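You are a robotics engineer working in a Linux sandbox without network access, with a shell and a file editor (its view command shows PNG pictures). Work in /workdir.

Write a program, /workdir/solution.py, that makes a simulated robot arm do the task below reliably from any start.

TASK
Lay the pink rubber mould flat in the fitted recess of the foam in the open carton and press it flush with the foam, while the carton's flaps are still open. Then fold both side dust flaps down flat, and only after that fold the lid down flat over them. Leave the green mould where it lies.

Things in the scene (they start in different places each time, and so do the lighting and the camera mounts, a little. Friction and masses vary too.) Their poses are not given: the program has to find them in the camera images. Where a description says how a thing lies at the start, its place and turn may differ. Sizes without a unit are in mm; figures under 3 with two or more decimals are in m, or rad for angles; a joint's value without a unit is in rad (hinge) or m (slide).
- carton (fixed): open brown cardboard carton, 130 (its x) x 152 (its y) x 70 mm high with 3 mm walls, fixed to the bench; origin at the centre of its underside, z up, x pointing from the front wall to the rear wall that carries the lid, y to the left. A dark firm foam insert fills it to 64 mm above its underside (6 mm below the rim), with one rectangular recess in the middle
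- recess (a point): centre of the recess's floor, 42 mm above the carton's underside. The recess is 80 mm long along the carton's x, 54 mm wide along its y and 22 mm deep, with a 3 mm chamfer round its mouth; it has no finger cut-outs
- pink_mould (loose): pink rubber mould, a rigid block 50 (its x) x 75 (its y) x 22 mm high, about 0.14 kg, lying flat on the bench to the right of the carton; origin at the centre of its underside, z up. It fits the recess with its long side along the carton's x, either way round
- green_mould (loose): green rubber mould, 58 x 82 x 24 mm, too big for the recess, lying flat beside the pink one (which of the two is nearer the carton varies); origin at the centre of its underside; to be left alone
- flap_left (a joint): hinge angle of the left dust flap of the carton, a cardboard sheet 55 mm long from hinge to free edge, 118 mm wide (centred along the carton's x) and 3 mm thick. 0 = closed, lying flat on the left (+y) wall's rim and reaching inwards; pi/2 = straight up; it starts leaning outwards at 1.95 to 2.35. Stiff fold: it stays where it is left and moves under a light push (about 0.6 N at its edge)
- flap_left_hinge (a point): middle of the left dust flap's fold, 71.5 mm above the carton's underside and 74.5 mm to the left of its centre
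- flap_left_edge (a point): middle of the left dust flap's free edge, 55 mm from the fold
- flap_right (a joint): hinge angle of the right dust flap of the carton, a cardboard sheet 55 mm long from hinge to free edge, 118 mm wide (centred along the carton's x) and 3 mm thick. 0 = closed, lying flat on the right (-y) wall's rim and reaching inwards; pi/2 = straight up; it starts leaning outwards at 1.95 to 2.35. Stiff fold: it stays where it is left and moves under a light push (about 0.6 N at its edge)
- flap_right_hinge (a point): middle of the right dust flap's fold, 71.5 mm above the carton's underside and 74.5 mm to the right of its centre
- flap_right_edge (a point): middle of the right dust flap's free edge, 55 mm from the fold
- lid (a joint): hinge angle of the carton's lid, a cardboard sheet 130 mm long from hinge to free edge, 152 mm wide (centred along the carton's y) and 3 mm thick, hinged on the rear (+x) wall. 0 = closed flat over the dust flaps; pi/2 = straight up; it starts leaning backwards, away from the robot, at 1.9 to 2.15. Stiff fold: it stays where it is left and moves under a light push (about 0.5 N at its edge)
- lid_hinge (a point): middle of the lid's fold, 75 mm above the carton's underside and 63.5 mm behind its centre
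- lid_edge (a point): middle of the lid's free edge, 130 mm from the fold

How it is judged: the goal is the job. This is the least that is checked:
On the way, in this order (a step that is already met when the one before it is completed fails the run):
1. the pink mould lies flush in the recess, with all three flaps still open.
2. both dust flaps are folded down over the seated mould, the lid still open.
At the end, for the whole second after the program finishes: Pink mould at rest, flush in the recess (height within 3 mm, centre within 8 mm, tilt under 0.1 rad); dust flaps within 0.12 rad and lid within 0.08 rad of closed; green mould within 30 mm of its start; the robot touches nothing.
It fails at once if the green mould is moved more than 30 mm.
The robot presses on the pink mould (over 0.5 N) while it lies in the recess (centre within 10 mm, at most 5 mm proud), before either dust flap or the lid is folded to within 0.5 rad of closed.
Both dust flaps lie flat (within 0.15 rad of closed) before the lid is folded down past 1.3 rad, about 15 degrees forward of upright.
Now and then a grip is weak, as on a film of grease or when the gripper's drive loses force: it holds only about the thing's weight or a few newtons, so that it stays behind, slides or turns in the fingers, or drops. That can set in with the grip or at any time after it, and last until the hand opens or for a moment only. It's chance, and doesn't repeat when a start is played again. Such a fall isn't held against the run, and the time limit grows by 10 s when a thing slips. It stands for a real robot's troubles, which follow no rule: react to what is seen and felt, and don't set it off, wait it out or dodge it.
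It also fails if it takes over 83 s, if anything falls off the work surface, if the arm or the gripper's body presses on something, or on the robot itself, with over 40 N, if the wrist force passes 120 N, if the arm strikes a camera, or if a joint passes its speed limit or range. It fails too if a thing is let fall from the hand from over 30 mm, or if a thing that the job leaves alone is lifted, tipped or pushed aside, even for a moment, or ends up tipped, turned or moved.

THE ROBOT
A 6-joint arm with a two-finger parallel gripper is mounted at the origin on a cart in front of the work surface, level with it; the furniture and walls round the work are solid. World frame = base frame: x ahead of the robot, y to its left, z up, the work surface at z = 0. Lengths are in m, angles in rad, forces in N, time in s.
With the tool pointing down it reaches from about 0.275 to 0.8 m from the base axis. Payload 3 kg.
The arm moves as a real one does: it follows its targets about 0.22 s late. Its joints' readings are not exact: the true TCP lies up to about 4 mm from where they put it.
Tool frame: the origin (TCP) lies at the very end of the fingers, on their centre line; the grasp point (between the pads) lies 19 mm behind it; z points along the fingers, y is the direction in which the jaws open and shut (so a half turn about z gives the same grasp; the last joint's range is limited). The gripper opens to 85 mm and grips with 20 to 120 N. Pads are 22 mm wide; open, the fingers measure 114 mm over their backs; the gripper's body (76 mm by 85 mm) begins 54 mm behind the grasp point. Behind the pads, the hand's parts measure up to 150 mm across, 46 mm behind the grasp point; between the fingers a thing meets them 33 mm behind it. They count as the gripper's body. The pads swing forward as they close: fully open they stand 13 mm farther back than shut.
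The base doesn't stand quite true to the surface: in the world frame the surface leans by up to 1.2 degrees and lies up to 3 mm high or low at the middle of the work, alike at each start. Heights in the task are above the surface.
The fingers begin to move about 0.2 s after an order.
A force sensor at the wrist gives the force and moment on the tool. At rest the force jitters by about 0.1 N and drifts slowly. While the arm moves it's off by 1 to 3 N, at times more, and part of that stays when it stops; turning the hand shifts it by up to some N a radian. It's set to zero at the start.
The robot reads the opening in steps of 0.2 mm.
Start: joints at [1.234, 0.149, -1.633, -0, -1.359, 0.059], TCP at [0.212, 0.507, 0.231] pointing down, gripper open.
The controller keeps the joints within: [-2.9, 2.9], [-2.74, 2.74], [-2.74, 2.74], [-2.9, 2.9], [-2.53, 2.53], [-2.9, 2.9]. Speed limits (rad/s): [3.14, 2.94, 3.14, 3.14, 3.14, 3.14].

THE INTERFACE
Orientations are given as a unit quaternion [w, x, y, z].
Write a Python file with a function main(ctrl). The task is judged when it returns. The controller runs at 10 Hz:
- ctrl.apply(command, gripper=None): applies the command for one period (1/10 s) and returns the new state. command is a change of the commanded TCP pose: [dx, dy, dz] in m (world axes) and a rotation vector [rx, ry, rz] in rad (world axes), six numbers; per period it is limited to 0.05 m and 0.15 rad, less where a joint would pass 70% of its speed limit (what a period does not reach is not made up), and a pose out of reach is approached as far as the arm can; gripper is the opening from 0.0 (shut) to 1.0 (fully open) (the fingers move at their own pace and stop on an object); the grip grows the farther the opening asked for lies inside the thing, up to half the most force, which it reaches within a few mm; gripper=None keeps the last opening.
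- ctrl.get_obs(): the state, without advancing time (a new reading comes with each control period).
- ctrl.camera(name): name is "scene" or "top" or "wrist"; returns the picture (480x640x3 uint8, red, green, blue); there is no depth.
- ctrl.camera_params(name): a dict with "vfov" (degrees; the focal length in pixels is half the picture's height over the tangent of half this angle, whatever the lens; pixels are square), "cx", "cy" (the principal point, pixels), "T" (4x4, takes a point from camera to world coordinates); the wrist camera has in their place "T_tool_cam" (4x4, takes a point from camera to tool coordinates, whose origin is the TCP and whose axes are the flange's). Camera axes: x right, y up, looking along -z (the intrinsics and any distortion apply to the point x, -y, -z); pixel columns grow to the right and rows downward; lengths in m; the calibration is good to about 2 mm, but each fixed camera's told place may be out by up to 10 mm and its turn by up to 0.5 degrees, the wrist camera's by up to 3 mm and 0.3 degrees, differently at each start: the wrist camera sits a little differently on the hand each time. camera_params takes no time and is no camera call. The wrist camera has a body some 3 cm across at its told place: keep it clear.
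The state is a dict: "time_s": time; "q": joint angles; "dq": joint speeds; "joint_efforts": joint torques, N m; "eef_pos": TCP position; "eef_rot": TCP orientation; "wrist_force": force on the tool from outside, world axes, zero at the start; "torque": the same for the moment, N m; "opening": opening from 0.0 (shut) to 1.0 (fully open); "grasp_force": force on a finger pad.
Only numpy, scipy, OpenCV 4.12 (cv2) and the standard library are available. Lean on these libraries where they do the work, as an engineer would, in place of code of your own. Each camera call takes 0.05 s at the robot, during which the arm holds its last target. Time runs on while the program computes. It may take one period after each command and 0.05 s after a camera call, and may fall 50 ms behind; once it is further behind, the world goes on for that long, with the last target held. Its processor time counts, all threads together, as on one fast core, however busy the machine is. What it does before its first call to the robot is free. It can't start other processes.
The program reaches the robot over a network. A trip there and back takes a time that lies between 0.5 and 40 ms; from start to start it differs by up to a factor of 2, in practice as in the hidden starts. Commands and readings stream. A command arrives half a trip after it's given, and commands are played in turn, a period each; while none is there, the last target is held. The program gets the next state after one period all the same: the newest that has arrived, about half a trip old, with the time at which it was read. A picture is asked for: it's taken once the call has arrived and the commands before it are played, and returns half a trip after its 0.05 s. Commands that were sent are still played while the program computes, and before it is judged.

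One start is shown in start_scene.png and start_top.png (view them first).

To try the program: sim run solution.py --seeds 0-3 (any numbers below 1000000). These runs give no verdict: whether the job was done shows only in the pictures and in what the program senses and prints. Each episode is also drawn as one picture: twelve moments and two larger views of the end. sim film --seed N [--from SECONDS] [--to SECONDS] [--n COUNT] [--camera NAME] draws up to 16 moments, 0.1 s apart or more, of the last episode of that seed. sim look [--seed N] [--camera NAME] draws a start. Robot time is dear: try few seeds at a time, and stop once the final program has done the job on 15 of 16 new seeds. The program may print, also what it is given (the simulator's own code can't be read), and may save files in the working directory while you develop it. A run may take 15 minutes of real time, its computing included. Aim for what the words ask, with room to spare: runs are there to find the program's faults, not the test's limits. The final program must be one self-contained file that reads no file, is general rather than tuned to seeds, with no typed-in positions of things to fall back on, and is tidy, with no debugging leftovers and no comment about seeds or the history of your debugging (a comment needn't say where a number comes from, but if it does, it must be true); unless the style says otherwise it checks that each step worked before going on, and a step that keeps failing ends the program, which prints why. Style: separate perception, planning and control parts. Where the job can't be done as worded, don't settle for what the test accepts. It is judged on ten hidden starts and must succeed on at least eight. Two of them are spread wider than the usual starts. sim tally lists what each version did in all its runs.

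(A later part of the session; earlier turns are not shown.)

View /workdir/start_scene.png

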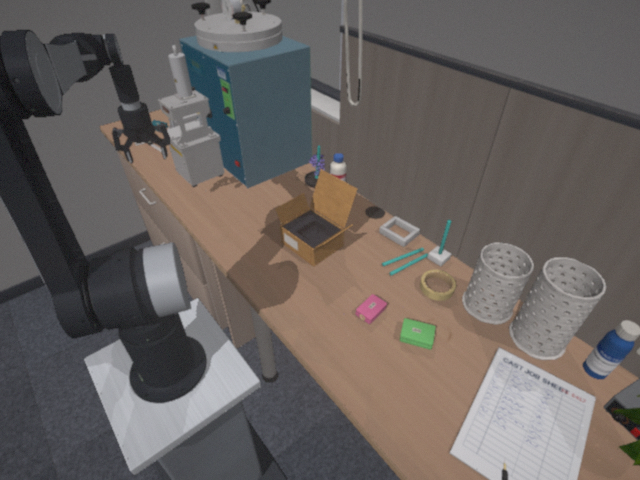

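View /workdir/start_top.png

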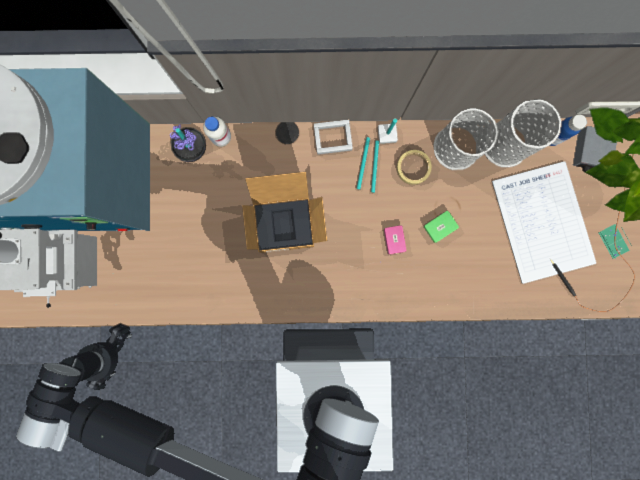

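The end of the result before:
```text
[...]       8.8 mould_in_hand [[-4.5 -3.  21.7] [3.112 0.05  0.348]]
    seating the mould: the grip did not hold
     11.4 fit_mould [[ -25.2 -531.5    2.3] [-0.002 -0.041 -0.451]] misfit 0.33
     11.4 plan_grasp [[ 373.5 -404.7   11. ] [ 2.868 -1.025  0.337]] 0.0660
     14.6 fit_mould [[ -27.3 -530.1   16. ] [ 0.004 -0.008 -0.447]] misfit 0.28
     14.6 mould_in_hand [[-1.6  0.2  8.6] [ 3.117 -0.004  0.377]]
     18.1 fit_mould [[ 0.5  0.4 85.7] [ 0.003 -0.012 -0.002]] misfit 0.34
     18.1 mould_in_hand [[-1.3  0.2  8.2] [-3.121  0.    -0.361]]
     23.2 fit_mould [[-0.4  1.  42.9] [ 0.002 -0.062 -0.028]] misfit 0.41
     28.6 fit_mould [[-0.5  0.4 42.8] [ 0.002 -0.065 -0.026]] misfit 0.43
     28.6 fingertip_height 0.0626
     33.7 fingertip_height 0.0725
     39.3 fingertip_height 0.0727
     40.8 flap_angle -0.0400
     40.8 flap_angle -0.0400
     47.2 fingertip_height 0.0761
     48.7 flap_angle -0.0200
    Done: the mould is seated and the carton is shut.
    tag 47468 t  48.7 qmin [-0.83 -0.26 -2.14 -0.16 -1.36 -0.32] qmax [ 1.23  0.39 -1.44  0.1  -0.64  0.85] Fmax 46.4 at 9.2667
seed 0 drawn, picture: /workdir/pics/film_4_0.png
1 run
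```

View /workdir/pics/film_4_0.png

```bash
cd /workdir; cat > show.py <<'E'
import pickle,sys,cv2,numpy as np
np.set_printoptions(precision=1,suppress=True,linewidth=200)
D=pickle.load(open(f'd/run_{sys.argv[1]}.pkl','rb'))
ims=[]
for n,im,o in D['sh']:
    im=im[...,::-1].copy();cv2.putText(im,f"{o['time_s']:.1f}",(5,25),0,1,(0,0,255),2);ims.append(cv2.resize(im,None,fx=.7,fy=.7,interpolation=cv2.INTER_AREA))
while len(ims)%4: ims.append(ims[0]*0)
cv2.imwrite('m.png',np.vstack([np.hstack(ims[i:i+4]) for i in range(0,len(ims),4)]))
R=[tuple(map(float,a.split('-'))) for a in sys.argv[2:]]
z=D['log'][0][2]['eef_pos'].copy()
for c,g,o in D['log']:
    z=z+c[:3]
    if any(a<=o['time_s']<=b for a,b in R): print(f"{o['time_s']:.1f}",o['eef_pos']*1000,f"cmdz {z[2]*1000:.1f}",o['wrist_force'],f"g {g*85:.1f} {o['opening']*85:.1f} {o['grasp_force']:.1f}")
E
python3 show.py 47468 6.8-10 13-14.7 19-21.5 25-27.2 32-33.9 45.5-47.3
```

View /workdir/m.png

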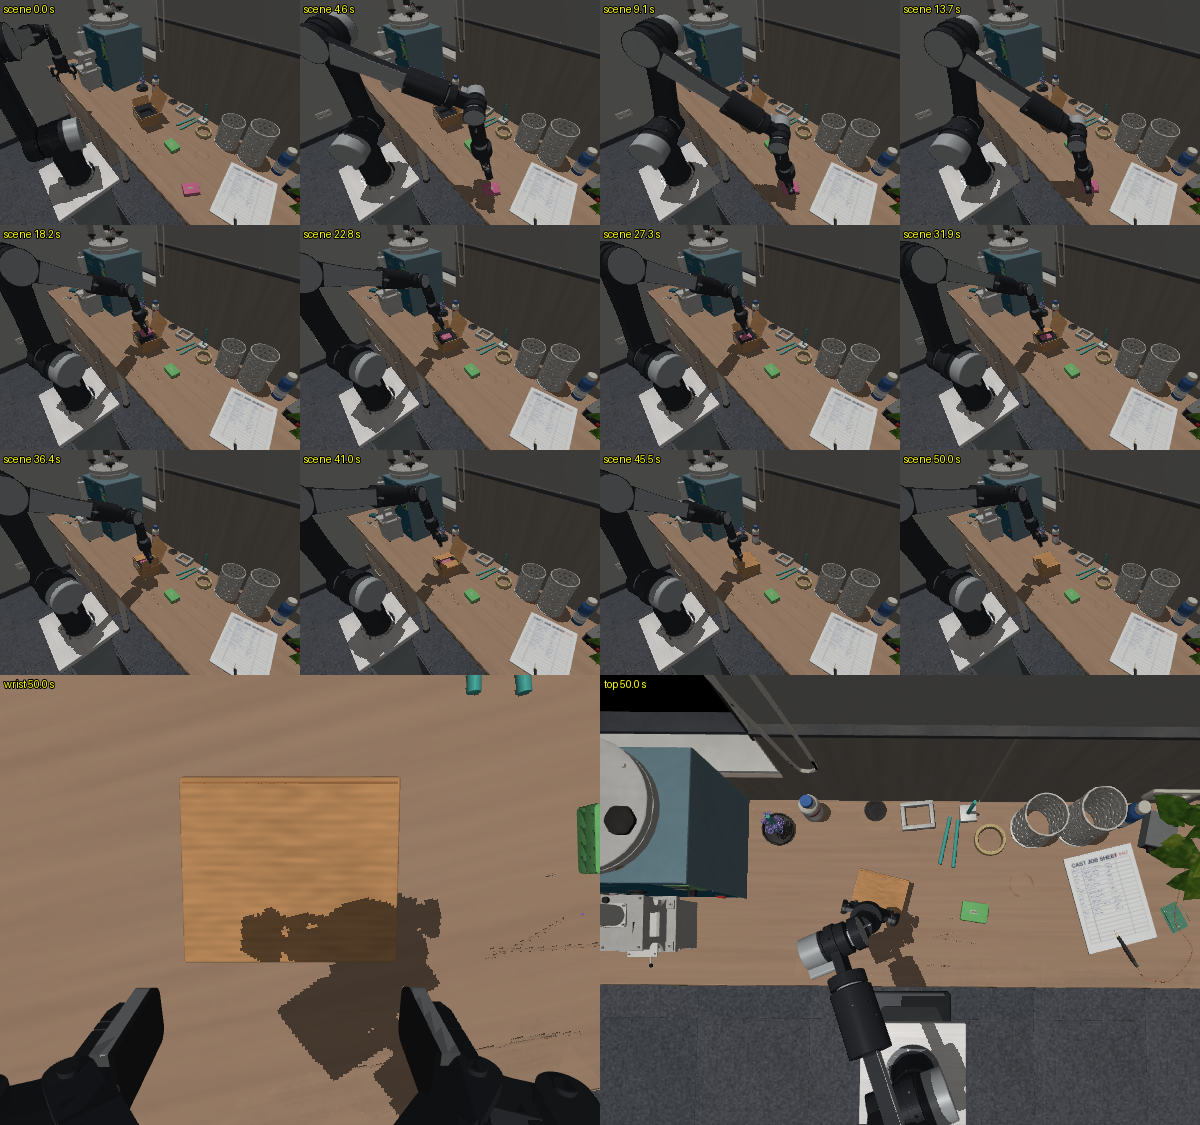

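```text
6.9 [ 369.1 -418.6   22. ] cmdz 11.0 [ 0.6 -1.2  1.1] g 66.0 66.0 0.0
7.0 [ 368.1 -417.6   16.6] cmdz 11.0 [ 0.6 -1.   0.2] g 66.0 66.0 0.0
7.1 [ 367.6 -417.    13.5] cmdz 11.0 [ 0.1 -0.6  0.3] g 66.0 66.0 0.0
7.2 [ 367.6 -417.    12.4] cmdz 11.0 [ 0.5 -0.7  0.4] g 66.0 66.0 0.0
7.3 [ 367.6 -417.    12.1] cmdz 11.0 [ 0.4 -0.7  0.1] g 66.0 66.0 0.0
7.4 [ 367.6 -416.9   11.9] cmdz 11.0 [ 0.5 -0.8  0.4] g 54.0 66.0 0.0
7.5 [ 367.5 -416.9   11.8] cmdz 11.0 [ 0.6 -0.8  0.2] g 54.0 66.0 0.0
7.6 [ 367.5 -416.9   11.7] cmdz 11.5 [ 0.7 -0.8  0. ] g 52.0 56.6 0.0
7.7 [ 367.4 -416.8   11.7] cmdz 12.0 [ 0.9 -0.7  0.2] g 50.0 54.0 0.0
7.8 [ 367.4 -416.8   11.7] cmdz 12.5 [ 0.8 -0.8  0. ] g 48.0 52.0 0.0
7.9 [ 367.4 -416.8   11.7] cmdz 13.0 [ 0.1 -0.1  4.6] g 46.0 50.1 6.0
8.0 [ 367.6 -417.    11.9] cmdz 13.5 [-2.6  2.1 26. ] g 44.0 49.0 49.5
8.1 [ 367.6 -417.    12. ] cmdz 13.5 [-4.9  4.5 32.2] g 44.0 48.7 57.8
8.2 [ 367.4 -416.8   11.6] cmdz 13.5 [ 0.4 -0.6 -1.1] g 44.0 48.5 65.6
8.3 [ 367.4 -416.8   11.6] cmdz 17.4 [ 0.5 -0.8 -0.8] g 44.0 49.9 12.3
8.4 [ 366.9 -416.1   11.7] cmdz 25.1 [ 0.5 -1.3 -0.8] g 44.0 49.9 10.7
8.5 [ 366.3 -415.1   14.9] cmdz 29.0 [ 0.2 -1.  -0.5] g 44.0 49.9 9.1
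8.6 [ 366.3 -414.8   20.6] cmdz 29.0 [ 0.3 -1.3 -0.8] g 44.0 49.9 5.0
8.7 [ 366.4 -414.6   24.9] cmdz 29.0 [ 0.6 -0.5 -0.1] g 44.0 44.3 0.0
8.9 [ 366.1 -414.4   26.9] cmdz 26.7 [ 0.4 -0.7 -0.2] g 44.0 44.1 0.0
9.0 [ 366.4 -415.2   27.6] cmdz 22.0 [ 0.1 -1.5  0.5] g 44.0 44.1 0.0
9.1 [ 366.8 -415.7   28.1] cmdz 17.3 [ 0.2 -1.2  0. ] g 44.0 44.1 0.0
9.2 [ 367.5 -416.7   26.9] cmdz 15.0 [ 0.6 -1.   0.3] g 44.0 44.1 0.0
9.3 [ 368.3 -417.7   23.4] cmdz 15.0 [-4.7  9.8 45.1] g 66.0 44.1 22.7
9.4 [ 369.8 -419.5   23.4] cmdz 15.0 [-4.4  8.6 42.9] g 66.0 44.1 21.3
9.5 [ 370.5 -420.7   22.6] cmdz 15.0 [-3.7 -4.4 18.4] g 66.0 53.6 8.6
9.6 [ 370.2 -420.3   20.9] cmdz 15.0 [ 0.1 -1.8  2.3] g 66.0 65.8 0.9
9.7 [ 369.9 -420.    19.9] cmdz 15.0 [ 1.1 -2.9  6.2] g 66.0 66.0 2.9
9.8 [ 370.  -420.1   19.7] cmdz 23.0 [ 0.7 -2.1 10.1] g 85.0 66.0 4.9
9.9 [ 370.  -420.1   19.7] cmdz 39.1 [ 0.8 -2.2  9.9] g 85.0 66.0 4.9
10.0 [ 368.4 -417.9   22.1] cmdz 63.2 [-0.9 -0.3 -2.1] g 85.0 75.0 0.0
13.1 [ 373.4 -404.6   12.2] cmdz 11.0 [ 0.6 -1.2  0.2] g 66.0 66.0 0.0
13.2 [ 373.5 -404.7   12. ] cmdz 11.0 [ 0.7 -1.1  0.3] g 66.0 66.0 0.0
13.2 [ 373.5 -404.8   11.9] cmdz 11.0 [ 0.5 -1.   0.3] g 54.0 66.0 0.0
13.3 [ 373.5 -404.8   11.8] cmdz 11.0 [ 0.5 -1.1  0.4] g 54.0 66.0 0.0
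13.4 [ 373.5 -404.7   11.7] cmdz 11.5 [ 0.3 -0.9  0.3] g 52.0 56.6 0.0
13.6 [ 373.5 -404.7   11.7] cmdz 12.0 [ 0.3 -1.   0.3] g 50.0 54.0 0.0
13.7 [ 373.5 -404.7   11.7] cmdz 12.5 [ 0.3 -0.9  0.3] g 48.0 52.0 0.0
13.8 [ 373.5 -404.8   11.8] cmdz 13.0 [-0.4  0.   5.3] g 46.0 50.1 6.2
13.8 [ 373.7 -404.9   12. ] cmdz 13.5 [-2.5  2.2 26.4] g 44.0 49.0 49.3
13.9 [ 373.7 -404.9   12. ] cmdz 13.5 [-5.   4.7 32.7] g 44.0 48.7 57.7
14.1 [ 373.7 -404.9   12. ] cmdz 13.5 [-5.   4.7 32.6] g 44.0 48.7 57.7
14.2 [ 373.7 -404.9   12. ] cmdz 17.4 [-4.9  4.8 32.7] g 44.0 48.7 57.7
14.2 [ 373.6 -404.9   12.1] cmdz 25.1 [ 0.5 -2.   7.8] g 44.0 48.7 60.6
14.3 [ 372.4 -403.5   13.3] cmdz 29.0 [ 0.5 -1.  -2.2] g 44.0 48.5 62.1
14.4 [ 371.6 -402.5   18.2] cmdz 29.0 [ 0.3 -0.7 -2.1] g 44.0 48.5 62.1
14.6 [ 371.8 -402.6   23.3] cmdz 29.0 [ 0.6 -1.  -1.6] g 44.0 48.5 62.1
19.0 [522.9 106.9  77.4] cmdz 75.6 [ 0.5 -1.  -1.6] g 44.0 48.5 62.1
19.1 [523.  107.   77.2] cmdz 74.8 [ 0.6 -0.8 -1.6] g 44.0 48.5 62.1
19.2 [523.1 107.1  76.8] cmdz 74.0 [ 0.4 -0.7 -1.4] g 44.0 48.5 62.1
19.3 [522.9 107.   75.8] cmdz 73.2 [ 0.1 -0.6 -1.6] g 44.0 48.5 62.1
19.4 [522.5 107.   74.7] cmdz 72.4 [ 0.3 -1.1 -2.1] g 44.0 48.5 62.1
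19.5 [522.4 107.3  73.9] cmdz 71.6 [ 0.5 -0.5 -1.6] g 44.0 48.5 62.1
19.6 [522.5 107.2  73.2] cmdz 70.8 [ 0.8 -0.3 -1.8] g 44.0 48.5 62.1
19.7 [522.6 106.6  72.4] cmdz 70.0 [ 0.6 -0.7 -1.7] g 44.0 48.5 62.1
19.8 [522.7 106.4  71.5] cmdz 69.2 [ 0.4 -0.4 -1.5] g 44.0 48.5 62.1
19.9 [522.7 106.3  70.7] cmdz 68.4 [ 0.  -0.7 -1.5] g 44.0 48.5 62.1
20.0 [522.6 106.4  69.9] cmdz 67.6 [ 0.6 -0.5 -1.6] g 44.0 48.5 62.1
20.1 [522.6 106.5  69.1] cmdz 66.8 [ 0.6 -0.7 -1.5] g 44.0 48.5 62.1
20.2 [522.6 106.5  68.3] cmdz 66.0 [ 0.5 -0.7 -1.4] g 44.0 48.5 62.1
20.3 [522.5 106.5  67.5] cmdz 65.2 [ 0.5 -0.6 -1.5] g 44.0 48.5 62.1
20.4 [522.5 106.6  66.7] cmdz 64.4 [ 0.4 -0.8 -1.5] g 44.0 48.5 62.1
20.5 [522.5 106.7  65.8] cmdz 63.6 [ 0.6 -0.8 -1.7] g 44.0 48.5 62.1
20.6 [522.5 106.7  65. ] cmdz 62.8 [ 0.9 -0.7 -1.6] g 44.0 48.5 62.1
20.7 [522.5 106.6  64.3] cmdz 62.4 [ 0.8 -0.6 -2. ] g 44.0 48.5 62.1
20.8 [522.7 106.3  63.7] cmdz 62.4 [-0.1 -0.2  0.2] g 44.0 48.5 63.2
20.9 [522.8 106.3  63.4] cmdz 62.4 [-1.3  0.3  2.7] g 44.0 48.5 64.8
21.0 [522.8 106.3  63.4] cmdz 65.7 [-2.2  0.6  3.6] g 44.0 48.5 65.2
21.1 [522.8 106.3  63.4] cmdz 65.7 [-2.2  0.7  3.6] g 62.0 48.5 65.2
21.2 [522.8 106.3  63.4] cmdz 65.7 [-2.1  0.8  3.6] g 62.0 48.5 65.2
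21.3 [522.8 106.3  63.4] cmdz 65.7 [ 0.3 -0.5 -0. ] g 62.0 58.0 0.0
21.4 [522.4 106.1  63.3] cmdz 65.7 [ 0.6 -0.2  0.1] g 62.0 61.9 0.0
21.5 [521.7 105.8  63.2] cmdz 65.7 [ 0.5 -0.4 -0.1] g 62.0 61.9 0.0
25.1 [532.5 104.8  75.3] cmdz 73.3 [ 0.5 -0.6  0.2] g 0.0 0.0 0.0
25.2 [532.6 104.9  74.9] cmdz 72.7 [ 0.3 -0.7  0.1] g 0.0 0.0 0.0
25.3 [532.7 104.9  74.4] cmdz 72.1 [ 0.4 -0.7  0.3] g 0.0 0.0 0.0
25.4 [532.9 105.   74. ] cmdz 71.5 [ 0.4 -0.6  0.3] g 0.0 0.0 0.0
25.5 [533.1 105.1  73.6] cmdz 70.9 [ 0.6 -0.5  0.1] g 0.0 0.0 0.0
25.6 [533.3 105.2  73.1] cmdz 70.3 [ 0.6 -0.8  0.2] g 0.0 0.0 0.0
25.7 [533.5 105.3  72.7] cmdz 69.7 [ 0.4 -0.6  0.3] g 0.0 0.0 0.0
25.8 [533.7 105.4  72.3] cmdz 69.1 [ 0.4 -0.5  0.5] g 0.0 0.0 0.0
25.9 [533.9 105.5  71.8] cmdz 68.5 [ 0.4 -0.6  0.4] g 0.0 0.0 0.0
26.0 [534.1 105.6  71.4] cmdz 67.9 [ 0.2 -0.7  0.5] g 0.0 0.0 0.0
26.1 [533.4 105.4  70.3] cmdz 67.3 [ 0.5 -0.9  0.6] g 0.0 0.0 0.0
26.2 [532.6 105.2  69. ] cmdz 66.7 [ 0.5 -0.7 -0.2] g 0.0 0.0 0.0
26.3 [532.3 105.2  68.1] cmdz 66.1 [ 0.2 -0.8  0.1] g 0.0 0.0 0.0
26.4 [532.2 105.2  67.5] cmdz 65.5 [ 0.6 -1.1  0.2] g 0.0 0.0 0.0
26.5 [532.1 105.2  66.8] cmdz 64.9 [ 0.4 -0.9  0.2] g 0.0 0.0 0.0
26.6 [532.1 105.2  66.1] cmdz 64.3 [ 0.5 -0.9  0.4] g 0.0 0.0 0.1
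26.7 [532.3 105.   65.9] cmdz 63.7 [-2.2  1.4  6.6] g 0.0 -0.0 3.2
26.8 [532.4 105.   65.7] cmdz 66.3 [-4.7  1.3 12.4] g 0.0 -0.0 6.2
26.9 [532.4 105.   65.7] cmdz 71.3 [-4.7  1.3 12.8] g 0.0 -0.0 6.3
27.0 [532.4 105.   65.7] cmdz 81.3 [-4.8  1.4 12.8] g 0.0 -0.0 6.3
27.1 [531.4 104.5  66.4] cmdz 86.3 [ 1.3 -0.6 -0.5] g 0.0 0.0 0.0
27.2 [528.  102.9  70.6] cmdz 93.9 [-0.2 -1.  -0.2] g 85.0 0.0 0.0
32.1 [528.9 147.6  80.1] cmdz 79.1 [ 1.2 -0.6  1.1] g 0.0 0.0 0.3
32.2 [528.8 147.6  79.9] cmdz 79.1 [ 1.3 -0.7  1.1] g 0.0 0.0 0.3
32.3 [528.7 147.6  79.7] cmdz 78.5 [ 1.3 -0.6  0.9] g 0.0 0.0 0.3
32.4 [528.7 147.5  79.5] cmdz 77.9 [ 1.3 -0.7  0.9] g 0.0 0.0 0.3
32.5 [528.7 147.6  79.1] cmdz 77.3 [ 1.  -0.7  1.1] g 0.0 0.0 0.3
32.6 [528.6 147.6  78.4] cmdz 76.7 [ 1.1 -0.9  0.9] g 0.0 0.0 0.4
32.7 [528.7 147.3  77.9] cmdz 76.1 [ 0.7 -0.5  0.9] g 0.0 -0.0 0.3
32.8 [528.7 147.2  77.3] cmdz 75.5 [ 0.4 -0.3  1.4] g 0.0 -0.0 0.3
32.9 [528.7 147.2  76.7] cmdz 74.9 [ 0.1 -0.3  1. ] g 0.0 -0.0 0.3
33.0 [528.7 147.1  76.1] cmdz 74.3 [ 0.1 -0.5  0.8] g 0.0 -0.0 0.4
33.1 [528.7 147.1  75.6] cmdz 73.7 [-0.2 -0.3  1.2] g 0.0 -0.0 0.4
33.2 [528.8 147.1  75. ] cmdz 73.1 [-0.2 -0.3  2.2] g 0.0 -0.0 1.0
33.3 [528.9 147.1  74.7] cmdz 72.5 [-2.1 -0.7  6.4] g 0.0 -0.0 3.0
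33.4 [528.9 147.1  74.4] cmdz 75.1 [-3.8 -1.  10.2] g 0.0 -0.0 4.9
33.5 [528.9 147.1  74.4] cmdz 80.1 [-4.  -0.7 10.5] g 0.0 -0.0 5.0
33.6 [528.9 147.1  74.4] cmdz 90.1 [-3.9 -0.9 10.5] g 0.0 -0.0 5.0
33.7 [528.1 146.6  75.1] cmdz 95.1 [ 1.9 -0.5  0.6] g 0.0 -0.0 0.3
33.8 [524.9 144.6  79.1] cmdz 102.1 [ 0.7 -1.2 -1.2] g 0.0 0.0 0.0
33.9 [526.3 144.7  88.3] cmdz 116.2 [ 1.7 -1.   0.3] g 0.0 0.0 0.0
45.6 [491.  113.7  84.1] cmdz 83.1 [ 0.8 -0.8  0.5] g 0.0 0.0 0.1
45.7 [491.  113.7  84. ] cmdz 83.1 [ 0.5 -0.8  0.5] g 0.0 0.0 0.1
45.8 [490.9 113.7  83.8] cmdz 82.5 [ 0.7 -0.6  0.6] g 0.0 0.0 0.1
45.9 [490.9 113.7  83.6] cmdz 81.9 [ 0.8 -0.8  0.4] g 0.0 0.0 0.1
46.0 [490.8 113.7  83.2] cmdz 81.3 [ 0.8 -0.6  0.4] g 0.0 0.0 0.1
46.1 [490.8 113.7  82.6] cmdz 80.7 [ 0.7 -0.7  0.5] g 0.0 0.0 0.1
46.2 [490.8 113.7  82. ] cmdz 80.1 [ 0.7 -0.7  0.5] g 0.0 0.0 0.1
46.3 [490.7 113.7  81.4] cmdz 79.5 [ 0.9 -0.6  0.2] g 0.0 0.0 0.1
46.4 [490.7 113.7  80.8] cmdz 78.9 [ 0.5 -0.3  0.4] g 0.0 0.0 0.1
46.5 [490.7 113.7  80.2] cmdz 78.3 [ 0.6 -0.   0.1] g 0.0 -0.0 0.1
46.6 [490.7 113.7  79.6] cmdz 77.7 [ 0.7 -0.6  0.8] g 0.0 -0.0 0.1
46.7 [490.7 113.7  79. ] cmdz 77.1 [-0.2 -0.2  2.5] g 0.0 -0.0 1.2
46.8 [490.8 113.7  78.7] cmdz 76.5 [-2.   0.   6.6] g 0.0 -0.0 3.1
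46.9 [490.9 113.7  78.4] cmdz 79.1 [-3.8  0.2 10.7] g 0.0 -0.0 5.1
47.0 [490.9 113.7  78.4] cmdz 84.1 [-3.9  0.2 10.8] g 0.0 -0.0 5.3
47.1 [490.9 113.7  78.3] cmdz 94.1 [-3.9  0.3 10.9] g 0.0 -0.0 5.3
47.2 [489.9 113.2  79.2] cmdz 99.1 [ 1.4 -0.2 -0.2] g 0.0 -0.0 0.2
47.3 [486.5 111.3  83.4] cmdz 106.1 [ 0.2 -1.1 -0.7] g 85.0 0.0 0.0
```

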